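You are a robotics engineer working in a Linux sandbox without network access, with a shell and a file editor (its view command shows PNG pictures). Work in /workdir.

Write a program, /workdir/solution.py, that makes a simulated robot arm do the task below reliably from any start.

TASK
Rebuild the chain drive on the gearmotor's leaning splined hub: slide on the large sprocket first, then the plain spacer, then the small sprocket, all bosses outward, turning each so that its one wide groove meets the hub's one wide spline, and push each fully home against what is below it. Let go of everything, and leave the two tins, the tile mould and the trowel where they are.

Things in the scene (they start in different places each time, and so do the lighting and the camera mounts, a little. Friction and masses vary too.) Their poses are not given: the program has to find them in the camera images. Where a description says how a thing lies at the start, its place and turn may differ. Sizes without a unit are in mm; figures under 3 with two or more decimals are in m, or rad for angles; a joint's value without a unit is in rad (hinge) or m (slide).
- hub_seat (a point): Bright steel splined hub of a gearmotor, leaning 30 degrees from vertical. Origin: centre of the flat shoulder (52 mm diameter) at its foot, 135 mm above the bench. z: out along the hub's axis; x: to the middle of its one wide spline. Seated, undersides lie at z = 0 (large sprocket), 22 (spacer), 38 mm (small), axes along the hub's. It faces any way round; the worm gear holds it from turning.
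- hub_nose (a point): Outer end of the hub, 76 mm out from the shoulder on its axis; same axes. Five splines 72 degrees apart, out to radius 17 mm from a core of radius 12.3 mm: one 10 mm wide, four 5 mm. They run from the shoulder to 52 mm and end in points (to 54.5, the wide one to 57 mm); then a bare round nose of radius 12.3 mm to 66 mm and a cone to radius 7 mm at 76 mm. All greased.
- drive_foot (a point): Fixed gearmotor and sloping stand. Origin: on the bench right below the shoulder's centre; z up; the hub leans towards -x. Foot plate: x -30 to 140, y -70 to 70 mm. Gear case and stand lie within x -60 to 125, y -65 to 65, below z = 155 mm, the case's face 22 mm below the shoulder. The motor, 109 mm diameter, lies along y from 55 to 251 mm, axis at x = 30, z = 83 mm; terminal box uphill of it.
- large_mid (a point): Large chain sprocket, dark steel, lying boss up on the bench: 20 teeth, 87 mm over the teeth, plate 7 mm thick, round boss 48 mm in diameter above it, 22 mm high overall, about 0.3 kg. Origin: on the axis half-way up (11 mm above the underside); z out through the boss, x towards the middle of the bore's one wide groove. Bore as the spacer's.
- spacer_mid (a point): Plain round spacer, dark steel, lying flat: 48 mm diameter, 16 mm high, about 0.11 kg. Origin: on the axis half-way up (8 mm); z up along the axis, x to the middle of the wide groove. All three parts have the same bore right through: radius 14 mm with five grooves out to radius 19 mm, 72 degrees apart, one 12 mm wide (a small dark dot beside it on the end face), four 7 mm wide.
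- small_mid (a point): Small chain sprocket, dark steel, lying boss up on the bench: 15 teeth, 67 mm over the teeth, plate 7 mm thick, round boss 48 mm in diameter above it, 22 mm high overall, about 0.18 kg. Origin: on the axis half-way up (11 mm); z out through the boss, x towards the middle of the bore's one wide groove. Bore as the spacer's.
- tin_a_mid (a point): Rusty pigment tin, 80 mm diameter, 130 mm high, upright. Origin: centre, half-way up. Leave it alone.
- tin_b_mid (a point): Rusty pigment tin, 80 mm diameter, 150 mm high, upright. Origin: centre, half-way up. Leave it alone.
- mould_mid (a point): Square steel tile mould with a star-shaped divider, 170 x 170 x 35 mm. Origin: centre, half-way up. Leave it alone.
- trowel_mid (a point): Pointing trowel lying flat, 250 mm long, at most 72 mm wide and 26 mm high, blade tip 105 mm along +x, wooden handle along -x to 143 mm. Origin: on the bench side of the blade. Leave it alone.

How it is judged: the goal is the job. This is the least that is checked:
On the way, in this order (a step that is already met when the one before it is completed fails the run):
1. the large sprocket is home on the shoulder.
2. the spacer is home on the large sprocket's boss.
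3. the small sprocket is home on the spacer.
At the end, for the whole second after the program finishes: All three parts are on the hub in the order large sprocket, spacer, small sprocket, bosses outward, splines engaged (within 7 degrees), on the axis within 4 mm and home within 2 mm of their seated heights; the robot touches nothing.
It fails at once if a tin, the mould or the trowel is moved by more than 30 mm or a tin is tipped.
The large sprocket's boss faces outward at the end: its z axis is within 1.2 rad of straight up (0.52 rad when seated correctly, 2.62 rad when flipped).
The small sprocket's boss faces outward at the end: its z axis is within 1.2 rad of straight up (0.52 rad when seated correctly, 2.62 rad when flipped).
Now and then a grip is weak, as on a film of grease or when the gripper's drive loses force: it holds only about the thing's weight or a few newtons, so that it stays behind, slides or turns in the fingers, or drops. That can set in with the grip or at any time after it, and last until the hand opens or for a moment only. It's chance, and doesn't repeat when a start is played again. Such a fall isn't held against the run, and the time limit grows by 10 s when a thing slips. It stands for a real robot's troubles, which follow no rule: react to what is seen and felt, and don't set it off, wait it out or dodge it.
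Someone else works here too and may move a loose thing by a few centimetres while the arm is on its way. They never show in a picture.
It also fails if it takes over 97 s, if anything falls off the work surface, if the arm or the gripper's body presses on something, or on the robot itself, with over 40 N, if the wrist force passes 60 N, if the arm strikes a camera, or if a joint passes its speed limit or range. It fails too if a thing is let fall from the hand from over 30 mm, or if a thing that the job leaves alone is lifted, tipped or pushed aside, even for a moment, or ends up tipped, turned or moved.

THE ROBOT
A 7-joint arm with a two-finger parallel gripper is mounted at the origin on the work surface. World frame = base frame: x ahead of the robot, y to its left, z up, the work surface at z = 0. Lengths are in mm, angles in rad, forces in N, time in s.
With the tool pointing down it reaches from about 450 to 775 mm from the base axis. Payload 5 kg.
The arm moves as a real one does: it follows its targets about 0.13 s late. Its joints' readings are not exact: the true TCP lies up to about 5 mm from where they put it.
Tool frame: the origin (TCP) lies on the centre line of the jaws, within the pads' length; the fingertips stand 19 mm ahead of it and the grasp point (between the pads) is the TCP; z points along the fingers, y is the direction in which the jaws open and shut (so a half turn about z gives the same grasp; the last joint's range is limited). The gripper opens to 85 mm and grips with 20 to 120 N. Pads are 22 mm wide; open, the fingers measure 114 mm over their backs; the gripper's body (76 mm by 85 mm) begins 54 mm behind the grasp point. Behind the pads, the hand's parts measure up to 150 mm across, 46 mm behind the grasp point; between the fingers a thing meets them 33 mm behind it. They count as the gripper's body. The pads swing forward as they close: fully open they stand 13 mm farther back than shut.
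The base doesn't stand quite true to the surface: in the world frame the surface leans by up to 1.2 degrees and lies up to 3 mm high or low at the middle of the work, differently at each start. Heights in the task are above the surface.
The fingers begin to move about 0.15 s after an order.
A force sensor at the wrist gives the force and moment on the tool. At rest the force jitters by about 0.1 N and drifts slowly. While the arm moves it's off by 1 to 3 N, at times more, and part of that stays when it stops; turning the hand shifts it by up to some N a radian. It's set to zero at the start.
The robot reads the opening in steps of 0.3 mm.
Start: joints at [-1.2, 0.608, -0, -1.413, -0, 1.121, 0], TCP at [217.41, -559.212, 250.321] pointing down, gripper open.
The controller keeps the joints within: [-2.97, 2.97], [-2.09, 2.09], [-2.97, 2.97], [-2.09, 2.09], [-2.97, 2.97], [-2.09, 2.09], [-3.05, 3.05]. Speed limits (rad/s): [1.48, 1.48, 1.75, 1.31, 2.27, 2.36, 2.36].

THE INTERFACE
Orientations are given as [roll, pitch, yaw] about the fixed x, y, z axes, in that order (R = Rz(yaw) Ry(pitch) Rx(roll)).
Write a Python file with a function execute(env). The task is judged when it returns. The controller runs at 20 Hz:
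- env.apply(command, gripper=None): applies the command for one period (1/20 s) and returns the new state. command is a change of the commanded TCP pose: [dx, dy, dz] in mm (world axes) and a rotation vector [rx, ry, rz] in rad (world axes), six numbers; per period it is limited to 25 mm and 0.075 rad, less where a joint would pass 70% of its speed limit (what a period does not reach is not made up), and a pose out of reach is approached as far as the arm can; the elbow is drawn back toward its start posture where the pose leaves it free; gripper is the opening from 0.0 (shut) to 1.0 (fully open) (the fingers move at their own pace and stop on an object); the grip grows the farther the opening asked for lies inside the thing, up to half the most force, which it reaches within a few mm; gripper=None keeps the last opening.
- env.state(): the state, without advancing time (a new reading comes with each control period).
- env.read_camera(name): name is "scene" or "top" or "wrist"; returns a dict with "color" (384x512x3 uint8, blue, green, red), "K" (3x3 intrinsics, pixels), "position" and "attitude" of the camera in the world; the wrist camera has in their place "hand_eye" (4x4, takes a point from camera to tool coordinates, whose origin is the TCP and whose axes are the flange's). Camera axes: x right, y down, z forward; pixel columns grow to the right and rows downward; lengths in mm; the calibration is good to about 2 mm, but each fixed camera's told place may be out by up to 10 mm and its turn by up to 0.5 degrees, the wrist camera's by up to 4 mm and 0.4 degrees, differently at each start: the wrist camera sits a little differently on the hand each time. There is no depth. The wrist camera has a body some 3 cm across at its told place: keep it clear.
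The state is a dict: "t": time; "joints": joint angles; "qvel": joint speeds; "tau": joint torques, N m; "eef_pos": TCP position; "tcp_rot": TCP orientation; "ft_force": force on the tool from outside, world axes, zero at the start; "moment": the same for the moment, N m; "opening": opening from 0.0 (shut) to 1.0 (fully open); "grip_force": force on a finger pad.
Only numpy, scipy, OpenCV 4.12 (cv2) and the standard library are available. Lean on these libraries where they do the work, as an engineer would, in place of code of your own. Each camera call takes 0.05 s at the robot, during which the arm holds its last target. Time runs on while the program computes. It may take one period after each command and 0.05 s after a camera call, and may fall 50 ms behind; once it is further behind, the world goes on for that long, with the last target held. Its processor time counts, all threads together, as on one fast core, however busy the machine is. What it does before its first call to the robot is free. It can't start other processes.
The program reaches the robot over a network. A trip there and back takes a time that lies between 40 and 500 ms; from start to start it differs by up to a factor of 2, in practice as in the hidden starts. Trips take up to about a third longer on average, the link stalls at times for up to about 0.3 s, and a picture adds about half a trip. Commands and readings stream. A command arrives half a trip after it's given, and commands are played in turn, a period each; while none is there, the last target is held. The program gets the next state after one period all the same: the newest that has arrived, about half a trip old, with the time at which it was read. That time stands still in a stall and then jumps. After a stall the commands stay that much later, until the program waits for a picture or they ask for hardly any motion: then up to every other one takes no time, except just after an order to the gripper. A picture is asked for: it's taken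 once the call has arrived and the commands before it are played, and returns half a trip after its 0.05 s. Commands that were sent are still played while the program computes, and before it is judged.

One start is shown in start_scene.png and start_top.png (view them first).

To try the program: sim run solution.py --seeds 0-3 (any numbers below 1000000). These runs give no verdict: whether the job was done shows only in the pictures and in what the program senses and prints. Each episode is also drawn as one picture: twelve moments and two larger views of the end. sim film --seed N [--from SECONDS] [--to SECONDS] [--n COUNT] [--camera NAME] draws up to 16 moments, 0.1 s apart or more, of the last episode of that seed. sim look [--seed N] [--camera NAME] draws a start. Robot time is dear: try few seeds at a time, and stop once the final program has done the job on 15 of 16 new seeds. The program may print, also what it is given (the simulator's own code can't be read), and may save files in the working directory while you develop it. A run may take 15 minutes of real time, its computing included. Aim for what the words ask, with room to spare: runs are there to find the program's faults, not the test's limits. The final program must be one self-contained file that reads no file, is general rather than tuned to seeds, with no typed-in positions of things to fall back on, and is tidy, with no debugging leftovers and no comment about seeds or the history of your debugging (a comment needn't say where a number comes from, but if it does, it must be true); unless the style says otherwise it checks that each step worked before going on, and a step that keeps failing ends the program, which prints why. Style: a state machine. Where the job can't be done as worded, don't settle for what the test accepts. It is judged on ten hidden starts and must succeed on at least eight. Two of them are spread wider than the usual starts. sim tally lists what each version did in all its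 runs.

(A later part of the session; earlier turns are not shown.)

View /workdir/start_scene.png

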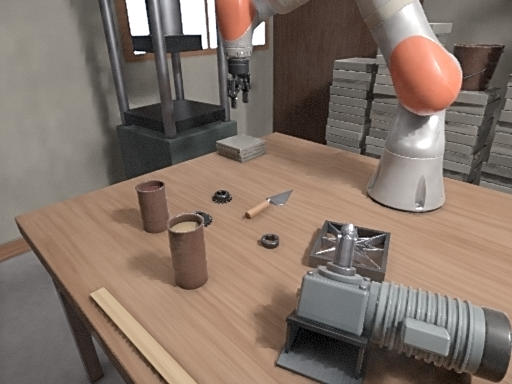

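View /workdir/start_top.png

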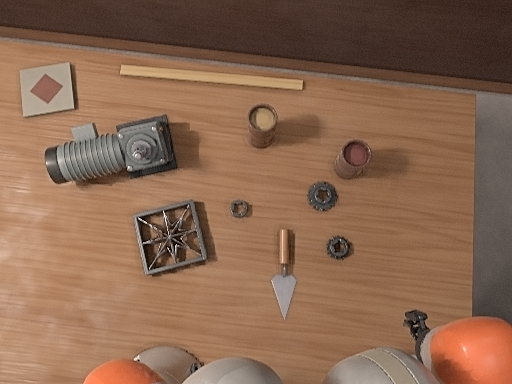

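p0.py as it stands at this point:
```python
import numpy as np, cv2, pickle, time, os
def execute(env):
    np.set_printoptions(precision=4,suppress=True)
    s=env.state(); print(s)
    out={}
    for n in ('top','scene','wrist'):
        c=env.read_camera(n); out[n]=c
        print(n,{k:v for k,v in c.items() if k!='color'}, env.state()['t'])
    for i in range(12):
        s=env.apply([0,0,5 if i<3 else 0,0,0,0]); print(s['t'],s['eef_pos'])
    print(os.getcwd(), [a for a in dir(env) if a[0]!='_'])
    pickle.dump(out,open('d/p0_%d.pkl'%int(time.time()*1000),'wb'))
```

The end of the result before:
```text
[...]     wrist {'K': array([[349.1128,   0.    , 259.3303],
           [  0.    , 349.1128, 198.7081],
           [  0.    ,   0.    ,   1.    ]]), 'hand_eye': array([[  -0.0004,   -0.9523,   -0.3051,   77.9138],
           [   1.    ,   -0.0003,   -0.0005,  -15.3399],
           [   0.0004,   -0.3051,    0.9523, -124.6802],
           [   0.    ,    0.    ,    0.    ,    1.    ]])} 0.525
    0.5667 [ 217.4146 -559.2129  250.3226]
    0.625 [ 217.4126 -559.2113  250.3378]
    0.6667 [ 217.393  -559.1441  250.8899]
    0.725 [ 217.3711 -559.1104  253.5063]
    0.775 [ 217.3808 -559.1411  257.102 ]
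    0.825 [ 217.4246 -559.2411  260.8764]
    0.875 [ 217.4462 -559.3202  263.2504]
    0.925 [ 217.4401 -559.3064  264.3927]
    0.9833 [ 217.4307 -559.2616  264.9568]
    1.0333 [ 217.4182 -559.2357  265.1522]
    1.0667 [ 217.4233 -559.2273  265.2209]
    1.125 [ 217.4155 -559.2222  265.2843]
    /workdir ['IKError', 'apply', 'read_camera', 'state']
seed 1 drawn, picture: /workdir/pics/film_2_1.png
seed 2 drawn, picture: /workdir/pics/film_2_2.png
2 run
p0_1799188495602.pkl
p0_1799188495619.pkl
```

```bash
cd /workdir; cat > v0.py <<'E'
import pickle,glob,cv2,numpy as np
from scipy.spatial.transform import Rotation as Ro
ims=[]
for f in sorted(glob.glob('d/p0_*')):
    o=pickle.load(open(f,'rb')); c=o['top']
    R=Ro.from_euler('xyz',c['attitude']).as_matrix()
    def bp(u,v,z):
        d=R@np.linalg.solve(c['K'],[u,v,1]); return (c['position']+d*(z-c['position'][2])/d[2]).round(0)
    if not ims: print(bp(107,173,190),bp(233,202,10),bp(251,157,10),bp(334,207,10),bp(20,216,83),bp(80,183,83),bp(222,108,130),bp(342,162,150))
    else: print(bp(149,184,190),bp(322,200,10),bp(287,245,10),bp(247,163,10),bp(56,185,83),bp(125,181,83))
    ims.append(np.hstack([cv2.resize(o[k]['color'],None,fx=2,fy=2,interpolation=cv2.INTER_CUBIC) for k in('top','scene')]))
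cv2.imwrite('m.png',np.vstack(ims))
E
python3 v0.py
```

View /workdir/m.png

```text
[591. 183. 190.] [ 541. -117.   10.] [ 671. -173.   10.] [ 515. -401.   10.] [511. 447.  83.] [595. 291.  83.] [ 775. -101.  130.] [ 606. -406.  150.]
[583.  61. 190.] [ 539. -388.   10.] [ 421. -275.   10.] [ 669. -186.   10.] [635. 337.  83.] [628. 150.  83.]
```

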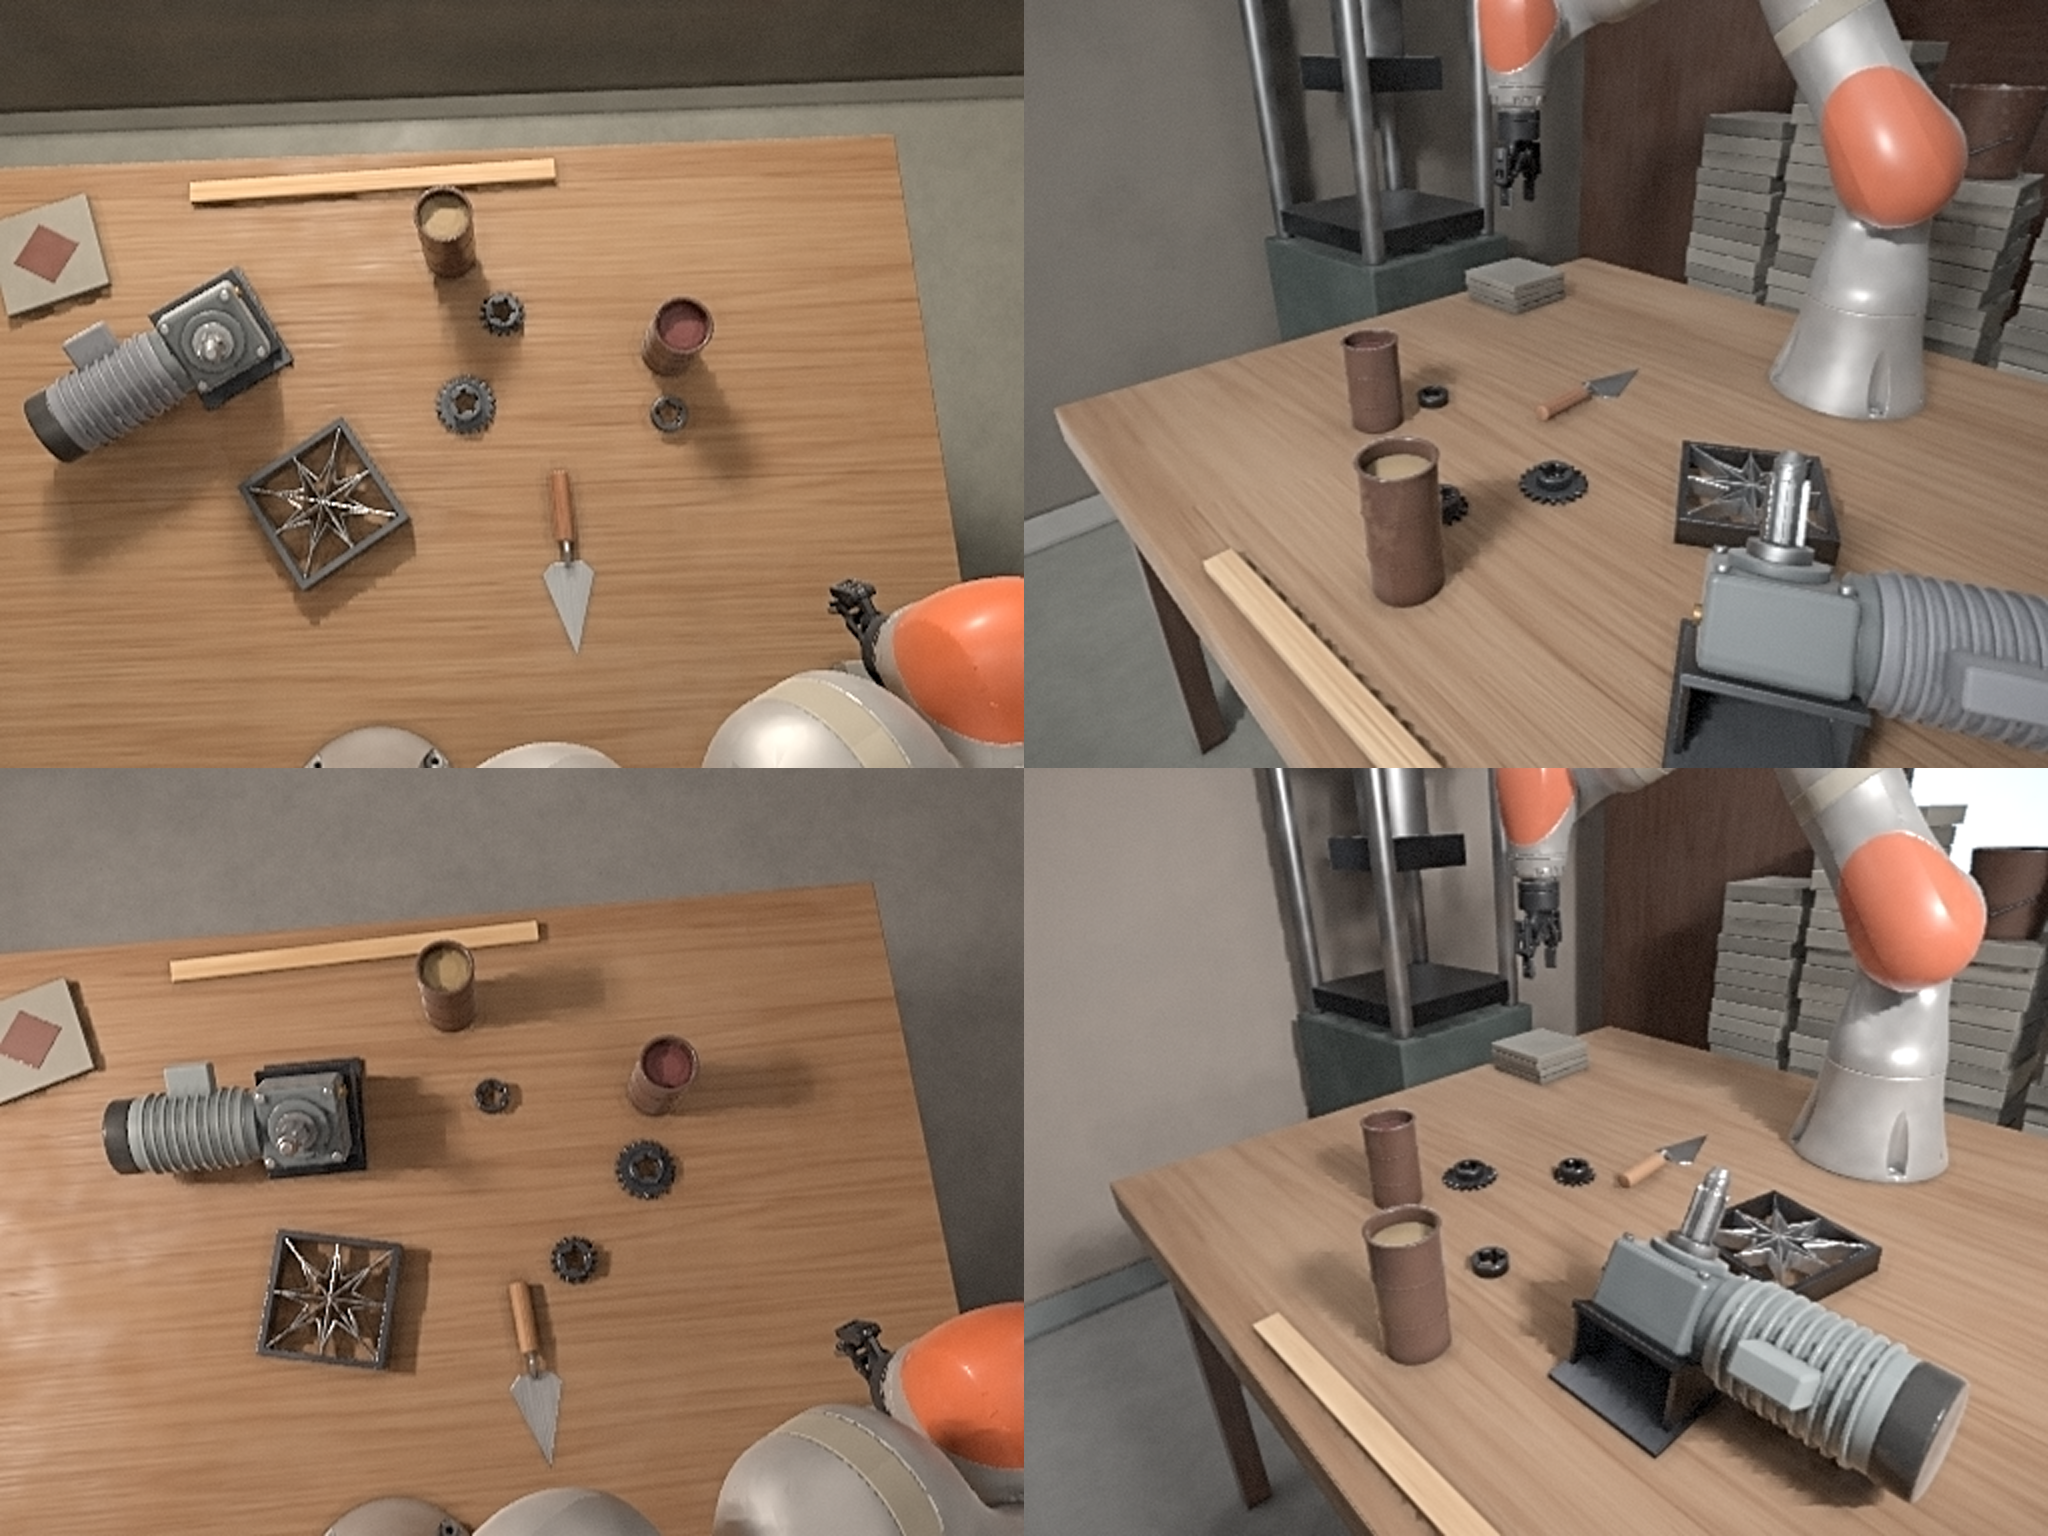

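```bash
cd /workdir; cat > p0.py <<'E'
import numpy as np, pickle, hashlib
def execute(env):
    out={n:env.read_camera(n) for n in ('top','scene','wrist')}
    tag=hashlib.md5(out['top']['position'].tobytes()).hexdigest()[:6]
    pickle.dump(out,open('d/s_%s.pkl'%tag,'wb')); print('TAG',tag,env.state()['t'])
E
rm d/p0*; sim run p0.py --seeds 0-19 > o.txt; grep -E "^seed.*ran|TAG" o.txt | paste - - | while read a s b c d e tag t; do mv d/s_$tag.pkl d/start_${s%:}.pkl; echo $s $tag $t; done
cat > v0.py <<'E'
import pickle,glob,cv2,numpy as np
from scipy.spatial.transform import Rotation as Ro
ims=[]
for i in range(20):
    c=pickle.load(open(f'd/start_{i}.pkl','rb'))['top']; ims.append(c['color'])
cv2.imwrite('m.png',np.vstack([np.hstack(ims[i:i+4]) for i in range(0,20,4)]))
E
python3 v0.py
```

View /workdir/m.png

```text
0: 74f75f 0.5417
1: 951597 0.4333
2: 2e435a 0.525
3: bbae5a 0.5583
4: 842335 0.7167
5: 0eeb73 0.6833
6: d1b4f9 0.6083
7: 755927 0.5667
8: e59afa 0.7667
9: 0a82e6 0.6417
10: 3c019e 0.525
11: 3159cb 0.7667
12: 000f96 0.55
13: 4b91eb 0.5
14: 692e77 0.5167
15: ef69e8 0.6417
16: b4d6a2 0.7167
17: a2fbb1 0.6
18: 6bb4ea 0.675
19: 96de52 0.5667
```

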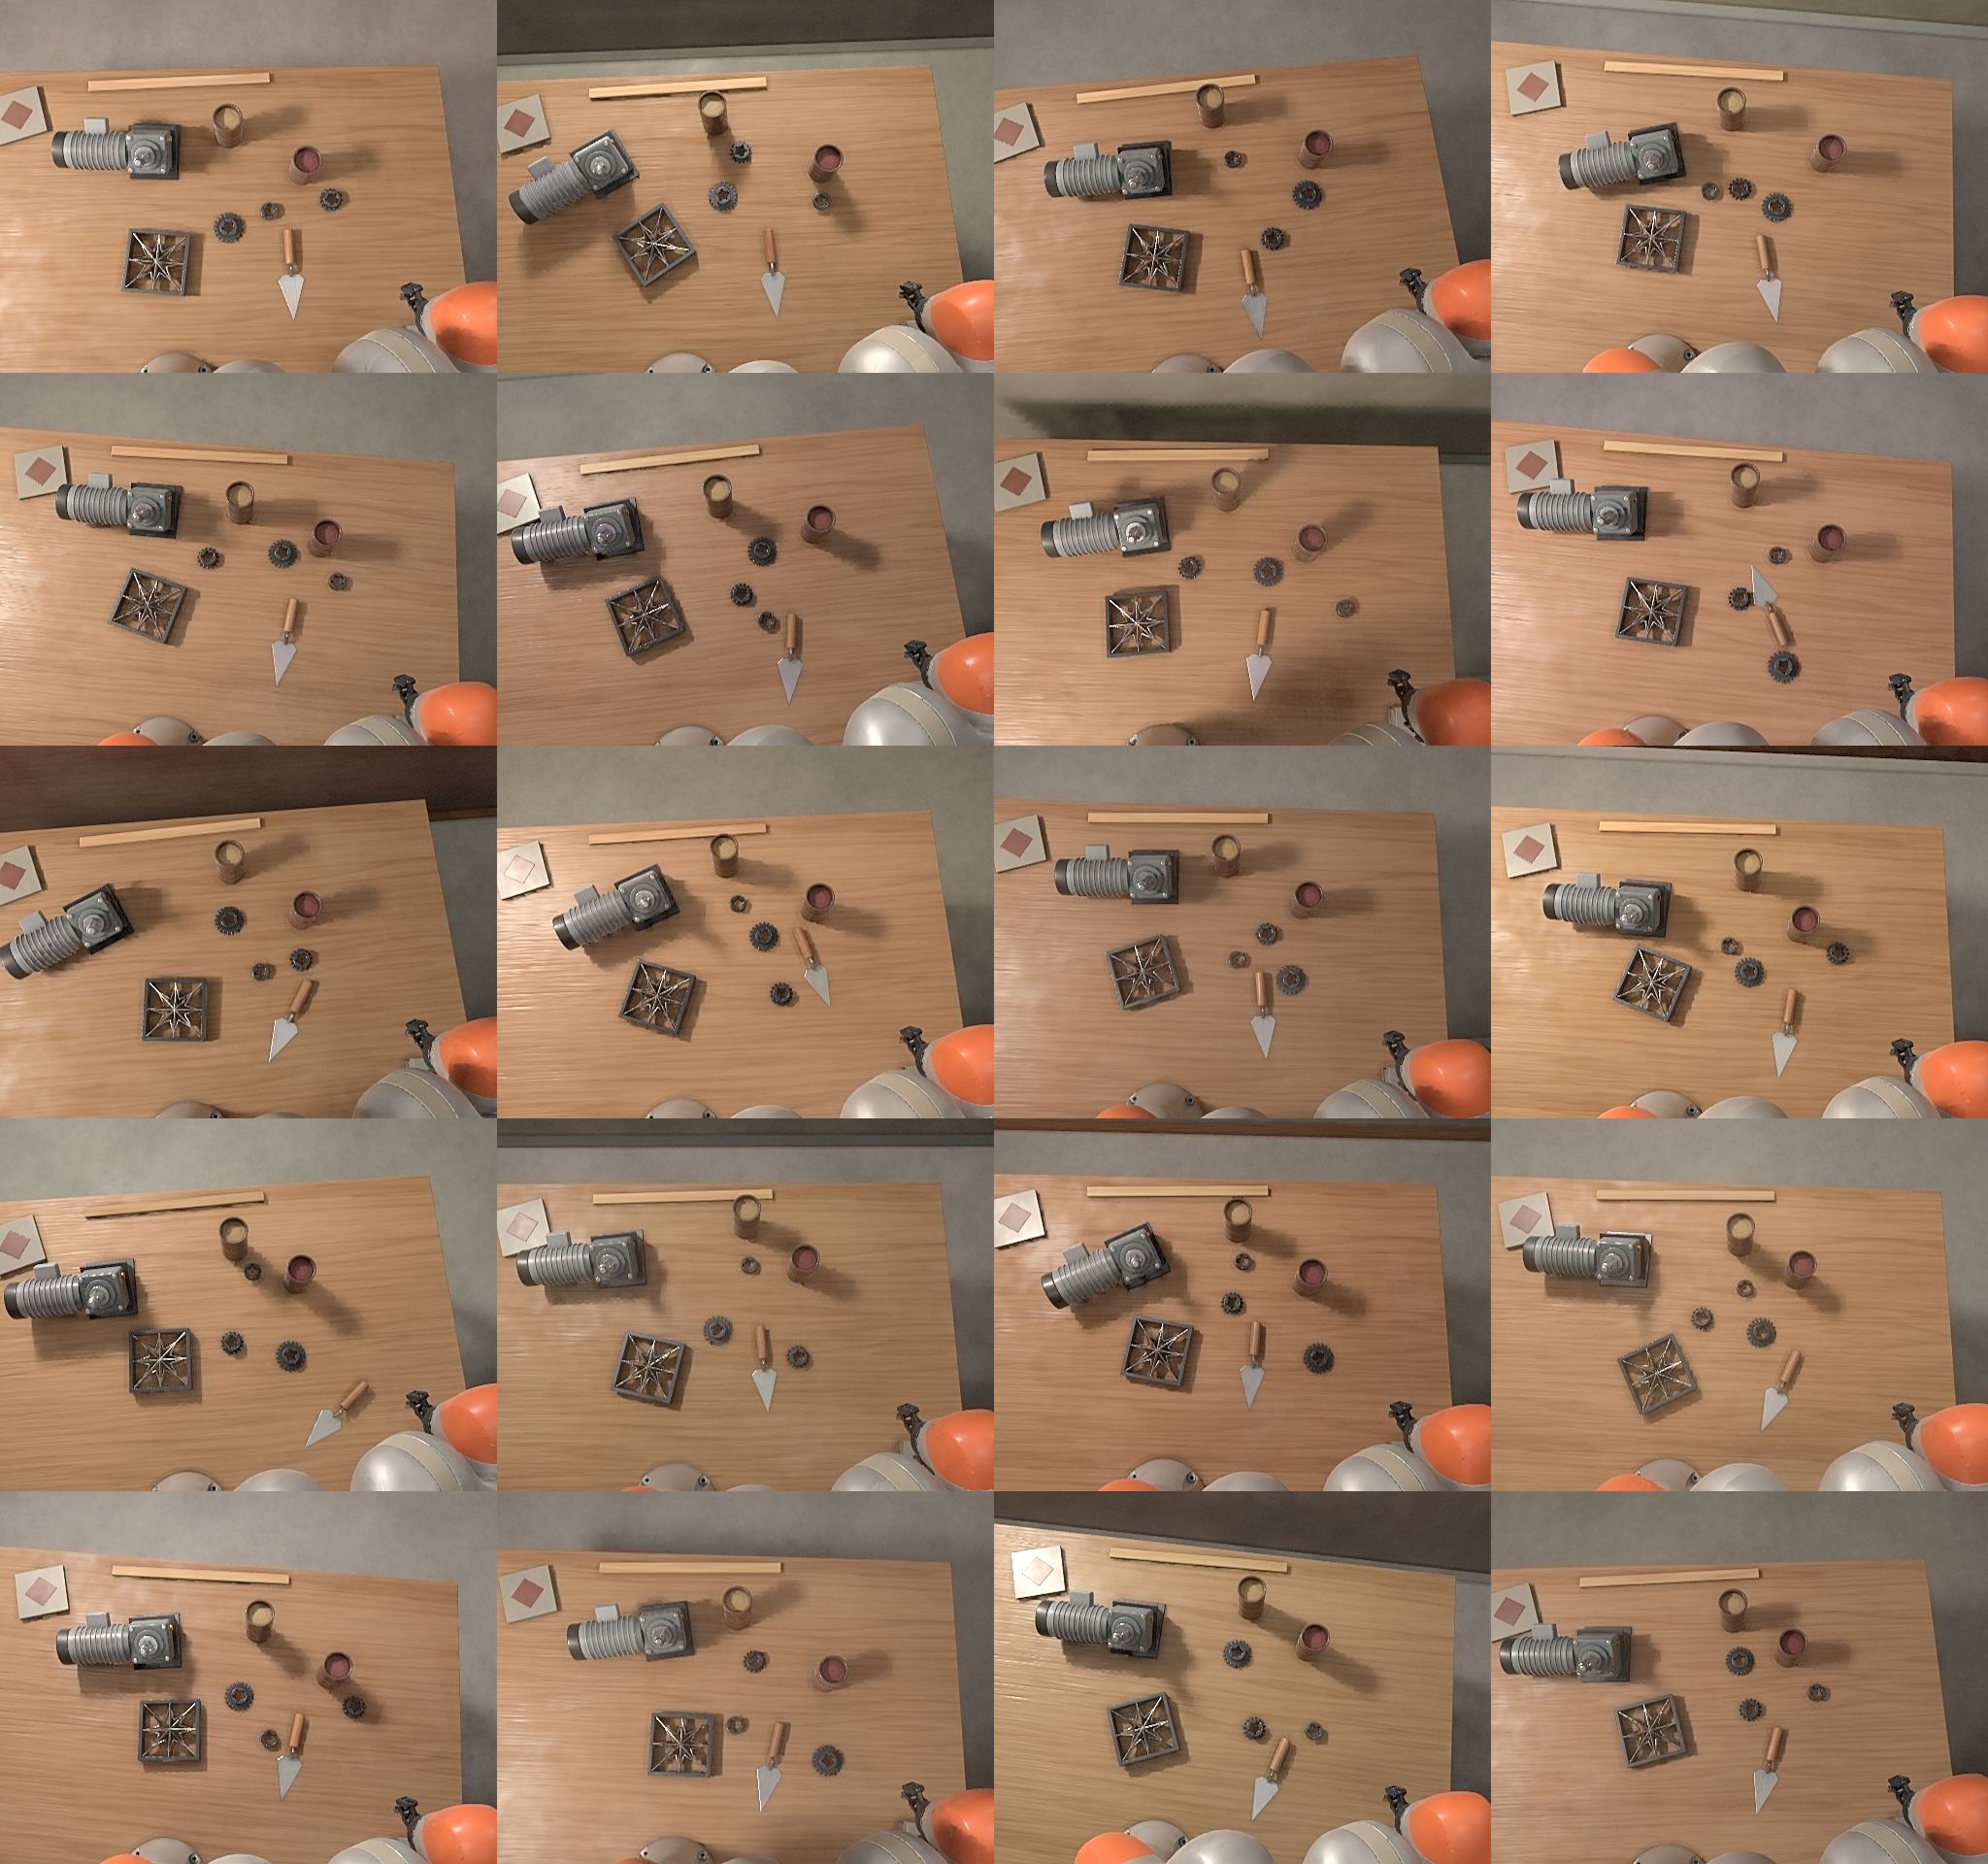

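```bash
cd /workdir; cat > v0.py <<'E'
import pickle,glob,cv2,numpy as np
rows=[]
for i in (6,12,15,18,7):
    im=pickle.load(open(f'd/start_{i}.pkl','rb'))['top']['color']
    L=np.log(cv2.GaussianBlur(im.astype(np.float32),(0,0),0.7)+6)
    rb=L[...,2]-L[...,0]; rg=L[...,2]-L[...,1]
    m=np.median(rb[100:330,60:430]); g=np.median(rg[100:330,60:430]); print(m,g)
    f=lambda a:cv2.cvtColor(np.clip(a*255,0,255).astype(np.uint8),cv2.COLOR_GRAY2BGR)
    rows.append(np.hstack([im,f(1-rb/m),f(.5+4*(rg-rb*g/m))])[60:340])
cv2.imwrite('m.png',np.vstack(rows))
E
python3 v0.py
```

View /workdir/m.png

```text
0.5655036 0.28234887
0.54460144 0.2571621
0.55156684 0.25923538
0.51183915 0.22103691
0.5356569 0.2875173
```

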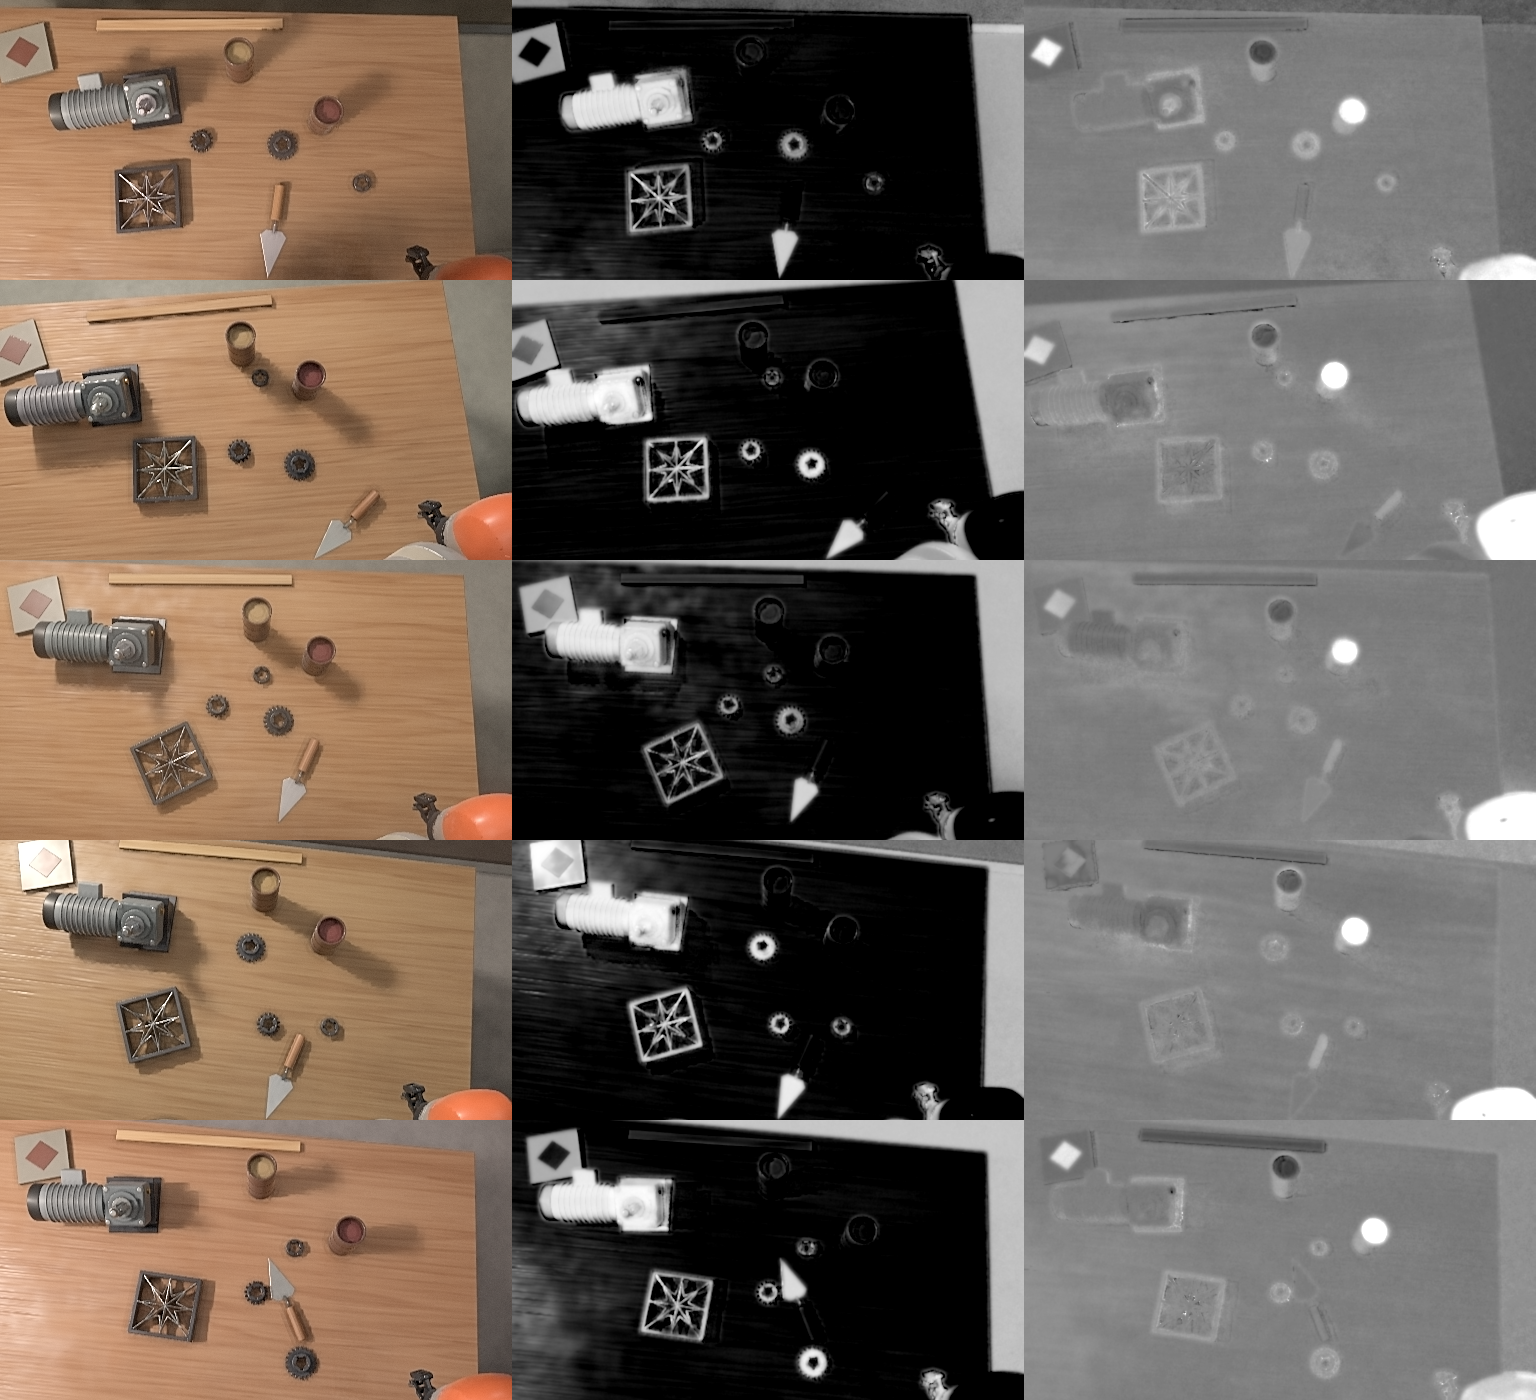

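```bash
cd /workdir; cat > p1.py <<'E'
import numpy as np, pickle
from scipy.spatial.transform import Rotation as Ro
def Rz(a): return Ro.from_euler('z',a).as_matrix()
def Ry(a): return Ro.from_euler('y',a).as_matrix()
FLIP=np.diag([1.,-1,-1])
def execute(env):
    s=env.state(); P=s['eef_pos'].copy(); R=Ro.from_euler('xyz',s['tcp_rot']).as_matrix()
    log=[];pics=[]
    def step(p,r,g=None):
        nonlocal P,R
        s=env.apply(np.r_[p-P,Ro.from_matrix(r@R.T).as_rotvec()],g); P,R=p,r; log.append((p,r,s)); return s
    def move(p,r,v=300,w=0.9):
        p=np.array(p,float);p0,r0=P,R; rv=Ro.from_matrix(r@r0.T).as_rotvec()
        n=int(max(8,30*np.linalg.norm(p-p0)/v,30*np.linalg.norm(rv)/w))
        for i in range(1,n+1):
            u=i/n;u=u*u*(3-2*u); step(p0+u*(p-p0),Ro.from_rotvec(rv*u).as_matrix()@r0)
    def wait(n,g=None):
        for i in range(n): s=step(P,R,g)
        return s
    def pic(name):
        s=wait(8); c=env.read_camera('wrist'); s=env.state(); pics.append((name,c,s))
        print(name,s['t'],(s['eef_pos']-P).round(2),Ro.from_matrix(Ro.from_euler('xyz',s['tcp_rot']).as_matrix()@R.T).as_rotvec().round(4),s['joints'].round(2),s['ft_force'].round(1),s['moment'].round(3),round(s['opening']*85,1),s['grip_force'])
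    def above(x,y,yaw,z):
        r=Rz(yaw)@FLIP; move(np.array([x,y,z])-r@[50,-10,0],r)
    above(515,-401,-1.2,200);pic('spacer')
    above(541,-117,-.4,200);pic('large_hi')
    H=Rz(.49)@Ry(-np.pi/6); o=np.array([620,199,135.])
    def hubview(x,y,z,roll):
        r=H@Rz(roll)@FLIP; move(o+H@[0,0,z]-r@[x,y,0],r); pic('hub')
    hubview(78,-15,150,0);hubview(78,-15,90,0);hubview(78,-15,60,0);hubview(78,-15,115,0);hubview(0,0,115,0);hubview(0,0,115,1.5)
    hubview(0,0,140,0)
    above(541,-117,-.4,220)
    above(541,-117,-.4,70);pic('large')
    move([541,-117,70],R);pic('large')
    wait(20,48/85);pic('f48')
    wait(20,0);pic('f0')
    pickle.dump((pics,log),open('d/p1.pkl','wb'))
E
sim run p1.py --seeds 1; cat > v1.py <<'E'
import pickle,cv2,numpy as np
pics,log=pickle.load(open('d/p1.pkl','rb'))
I=[c['color'] for n,c,s in pics]
cv2.imwrite('m.png',np.vstack([np.hstack(I[i:i+3]) for i in range(0,12,3)]))
E
python3 v1.py
```

View /workdir/m.png

```text
seed 1: ran (24.9 s)
  peaks (forces smoothed over 0.04 s; joint_speed as a share of its limit): {'wrist_N': 2.92, 'joint_speed': 0.5}
  printed:
    spacer 2.2417 [-0.01 -0.01  0.  ] [-0.  0.  0.] [-0.66  0.68  0.03 -1.44 -0.03  1.03  0.58] [0.2 0.1 0.3] [-0.014 -0.003  0.01 ] 85.1 0.0
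    large_hi 4.1167 [-0.   -0.01  0.  ] [ 0. -0. -0.] [-0.36  0.48  0.18 -1.78 -0.11  0.89  0.28] [ 0.2  1.1 -0. ] [ 0.018 -0.008  0.009] 85.1 0.0
    hub 6.3917 [11.9   1.25  3.84] [-0.0019  0.0073  0.001 ] [-0.34  0.33  0.55 -2.09  0.    0.28 -0.35] [-0.5  1.3  0.3] [-0.258  0.482  0.021] 85.1 0.0
    hub 7.375 [11.15  1.21  3.29] [-0.0021  0.0086  0.0013] [-0.17  0.47  0.4  -2.05 -0.06  0.17 -0.29] [-0.4  1.   0.4] [-0.238  0.462  0.026] 85.1 0.0
    hub 8.3417 [11.14  1.21  3.28] [-0.0021  0.0086  0.0013] [-0.11  0.55  0.35 -2.01 -0.06  0.12 -0.29] [0.2 1.2 0.7] [-0.259  0.461  0.025] 85.1 0.0
    hub 9.3167 [11.15  1.21  3.27] [-0.0021  0.0086  0.0013] [-0.23  0.41  0.45 -2.07 -0.02  0.21 -0.33] [-0.1  1.2  0.2] [-0.253  0.468  0.03 ] 85.1 0.0
    hub 10.2833 [11.14  1.21  3.27] [-0.0021  0.0086  0.0013] [-0.04  0.43  0.34 -1.87 -0.03  0.36 -0.24] [0.2 1.  0.2] [-0.257  0.471  0.021] 85.1 0.0
    hub 13.3583 [11.14  1.21  3.27] [-0.0079 -0.0006 -0.0042] [-0.16  0.45  0.49 -1.88 -0.26  0.35 -1.53] [-1.   1.1 -0. ] [-0.238  0.479  0.02 ] 85.1 0.0
    hub 16.4333 [11.14  1.2   3.27] [-0.0021  0.0086  0.0013] [ 0.15  0.36  0.09 -1.89  0.25  0.41 -0.47] [-0.4  1.   0.5] [-0.248  0.476  0.023] 85.1 0.0
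    large 19.4583 [11.15  1.21  3.28] [0.0057 0.0069 0.    ] [-0.12  0.73 -0.12 -1.78  0.14  0.65  0.08] [0.8 0.7 0.1] [-0.001 -0.017  0.012] 85.1 0.0
    large 20.425 [11.14  1.2   3.27] [ 0.0057  0.0069 -0.    ] [-0.14  0.8  -0.09 -1.62  0.1   0.74  0.11] [ 0.5  0.9 -0.3] [-0.005 -0.002  0.009] 85.1 0.0
    f48 21.9917 [11.16  1.2   3.28] [0.0057 0.0069 0.    ] [-0.17  0.8  -0.06 -1.62  0.07  0.73  0.14] [ 0.3  0.6 -0. ] [ 0.004 -0.022  0.007] 47.9 0.0
    f0 23.5667 [11.14  1.2   3.27] [ 0.0057  0.0069 -0.    ] [-0.19  0.8  -0.03 -1.62  0.04  0.73  0.16] [ 0.2  0.7 -0.1] [ 0.006 -0.023  0.009] 0.0 0.0
seed 1 drawn, picture: /workdir/pics/film_23_1.png
1 run
```

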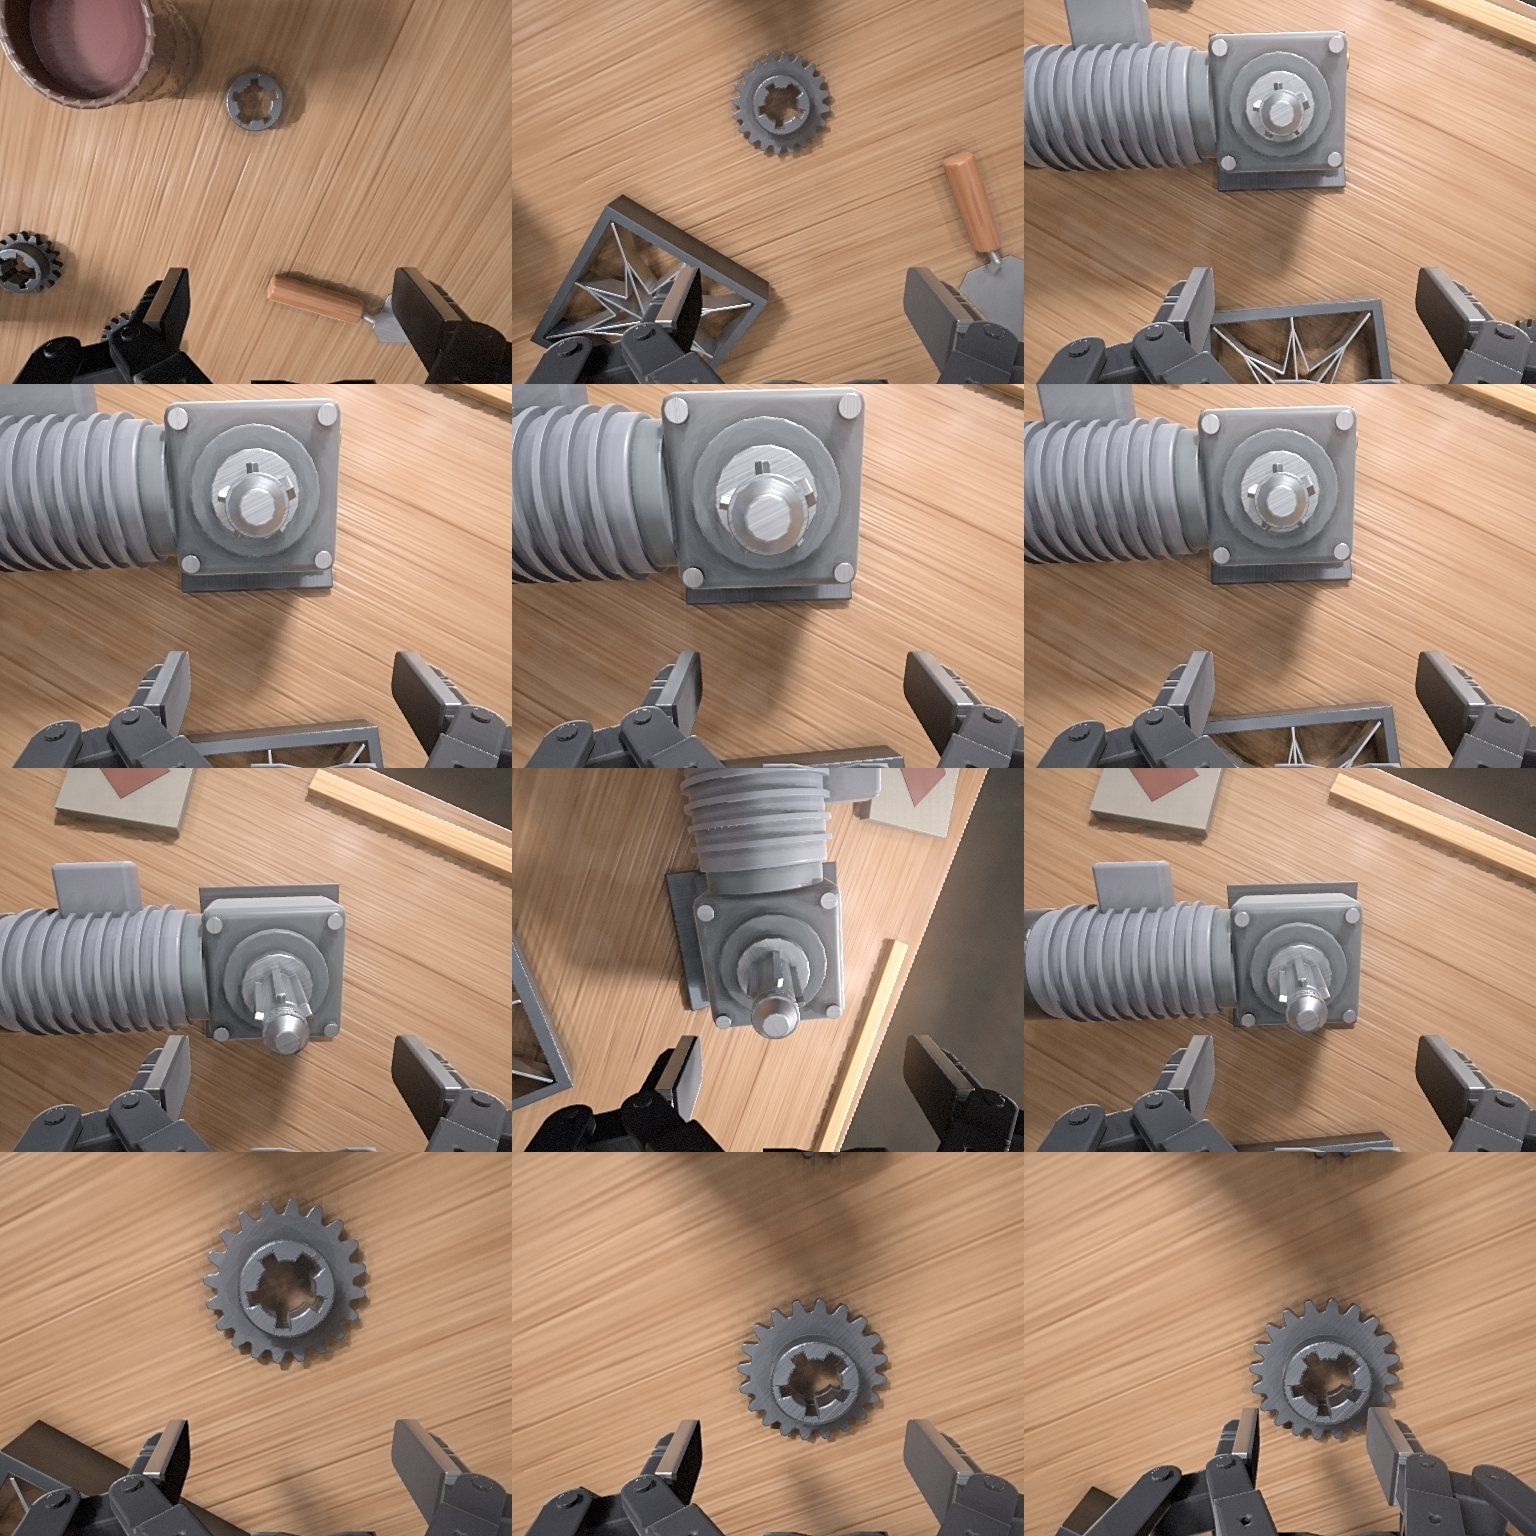

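```bash
cd /workdir; cat > v1.py <<'E'
import pickle,cv2,numpy as np
pics,log=pickle.load(open('d/p1.pkl','rb'))
I=[c['color'] for n,c,s in pics]
def cr(i,x,y,r): return cv2.resize(cv2.getRectSubPix(I[i],(2*r,2*r),(x,y)),(600,600),interpolation=cv2.INTER_CUBIC)
J=[cr(4,255,110,110),cr(4,255,120,60),cr(6,275,210,85),cr(9,285,132,90),cr(10,302,220,80),cr(0,255,100,40)]
cv2.imwrite('m.png',np.vstack([np.hstack(J[i:i+3]) for i in range(0,6,3)]))
np.set_printoptions(precision=3,suppress=True,linewidth=200)
for p,r,s in log[:130:4]: print(s['t'],s['joints'],s['eef_pos']-p,s['ft_force'])
E
python3 v1.py
```

View /workdir/m.png

```text
0.0083 [-1.2    0.608 -0.    -1.413  0.     1.121  0.   ] [-0.691 -0.519  0.136] [ 0.08   0.    -0.077]
0.2083 [-1.197  0.607  0.    -1.415 -0.     1.119  0.003] [-14.332 -10.693   2.675] [-0.677 -0.433 -0.142]
0.4167 [-1.169  0.6    0.003 -1.435 -0.002  1.107  0.036] [-30.196 -22.569   5.607] [-1.022  0.15   0.469]
0.6167 [-1.11   0.59   0.01  -1.467 -0.006  1.084  0.101] [-41.112 -30.898   7.67 ] [-1.014  0.233 -0.239]
0.8167 [-1.029  0.585  0.019 -1.497 -0.012  1.059  0.192] [-46.726 -35.257   8.754] [-0.329  0.759 -0.54 ]
1.0 [-0.944  0.591  0.027 -1.511 -0.018  1.04   0.288] [-50.999 -38.546   9.585] [-0.149 -0.363  1.066]
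1.2167 [-0.841  0.61   0.035 -1.506 -0.024  1.026  0.4  ] [-42.118 -31.872   7.913] [ 0.252  0.506 -0.016]
1.4167 [-0.757  0.636  0.04  -1.484 -0.028  1.022  0.489] [-31.867 -24.086   5.991] [ 1.186  0.683 -0.345]
1.6167 [-0.697  0.66   0.042 -1.459 -0.03   1.024  0.551] [-17.149 -12.914   3.227] [ 0.3    1.971 -0.685]
1.8167 [-0.665  0.674  0.041 -1.442 -0.03   1.026  0.582] [-2.217 -1.6    0.4  ] [ 0.602  1.124 -0.117]
2.0167 [-0.658  0.676  0.038 -1.44  -0.028  1.026  0.585] [-0.101 -0.063  0.018] [0.14  0.328 0.31 ]
2.3917 [-0.656  0.676  0.034 -1.44  -0.025  1.026  0.584] [-0.125 -9.243  0.004] [ 0.111 -0.165  0.253]
2.5917 [-0.647  0.665  0.041 -1.46  -0.03   1.017  0.569] [ -0.524 -35.096  -0.037] [ 0.152 -0.394 -0.157]
2.7917 [-0.617  0.628  0.066 -1.525 -0.046  0.99   0.522] [ -0.578 -53.265  -0.012] [-0.019 -0.464  1.004]
2.9917 [-0.569  0.58   0.105 -1.61  -0.07   0.956  0.458] [ -0.445 -60.006   0.023] [-0.487 -0.269 -0.328]
3.1917 [-0.51   0.536  0.148 -1.687 -0.095  0.925  0.394] [ -0.298 -55.192   0.032] [ 1.026  0.384 -1.187]
3.3917 [-0.448  0.506  0.187 -1.741 -0.114  0.905  0.34 ] [ -0.165 -38.864   0.034] [ 0.815  0.711 -0.122]
3.5917 [-0.399  0.489  0.208 -1.77  -0.125  0.895  0.303] [  0.    -12.132   0.028] [ 0.502  2.119 -1.166]
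3.7917 [-0.375  0.484  0.205 -1.778 -0.122  0.891  0.287] [ 0.021 -0.732  0.015] [ 0.521  1.589 -0.361]
4.1583 [-0.357  0.482  0.183 -1.779 -0.109  0.89   0.275] [-0.023 -0.572 -0.06 ] [ 0.189  1.001 -0.081]
4.3583 [-0.352  0.48   0.18  -1.782 -0.106  0.886  0.269] [ -0.517 -11.785  -1.365] [ 0.649  0.353 -0.088]
4.5667 [-0.338  0.458  0.188 -1.813 -0.099  0.845  0.236] [ -1.007 -24.342  -2.828] [1.358 0.088 0.056]
4.7583 [-0.322  0.421  0.213 -1.868 -0.09   0.772  0.178] [ -1.382 -34.354  -3.996] [ 0.784 -0.195  0.342]
4.9667 [-0.307  0.376  0.258 -1.938 -0.075  0.666  0.091] [ -1.445 -37.528  -4.389] [ 0.062 -0.486  0.441]
5.15 [-0.299  0.341  0.311 -1.999 -0.057  0.563 -0.004] [ -1.576 -41.002  -4.817] [0.116 0.607 0.732]
5.3583 [-0.3    0.315  0.377 -2.056 -0.028  0.453 -0.119] [ -1.498 -36.895  -4.351] [ 0.043 -0.025  0.344]
5.5667 [-0.314  0.308  0.451 -2.09  -0.005  0.361 -0.228] [  0.817 -27.764  -2.764] [1.305 1.917 0.862]
5.7583 [-0.327  0.318  0.51  -2.092  0.002  0.309 -0.302] [  7.539 -14.612   0.75 ] [-0.158  2.03   0.019]
5.9583 [-0.337  0.327  0.544 -2.092  0.003  0.281 -0.342] [11.249 -1.008  3.321] [-0.632  1.723 -0.034]
6.15 [-0.338  0.328  0.549 -2.092  0.003  0.277 -0.348] [11.861  1.119  3.806] [-0.23   1.296  0.287]
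6.5417 [-0.337  0.329  0.548 -2.092  0.002  0.276 -0.347] [ 3.675 -3.12  19.798] [-0.721  1.36   1.624]
6.7417 [-0.27   0.383  0.489 -2.078 -0.027  0.232 -0.322] [-3.866 -7.112 33.792] [-0.58   0.044  2.084]
6.9333 [-0.188  0.46   0.416 -2.052 -0.054  0.176 -0.296] [ 8.464 -0.174  8.549] [ 0.33   2.017 -1.582]
```

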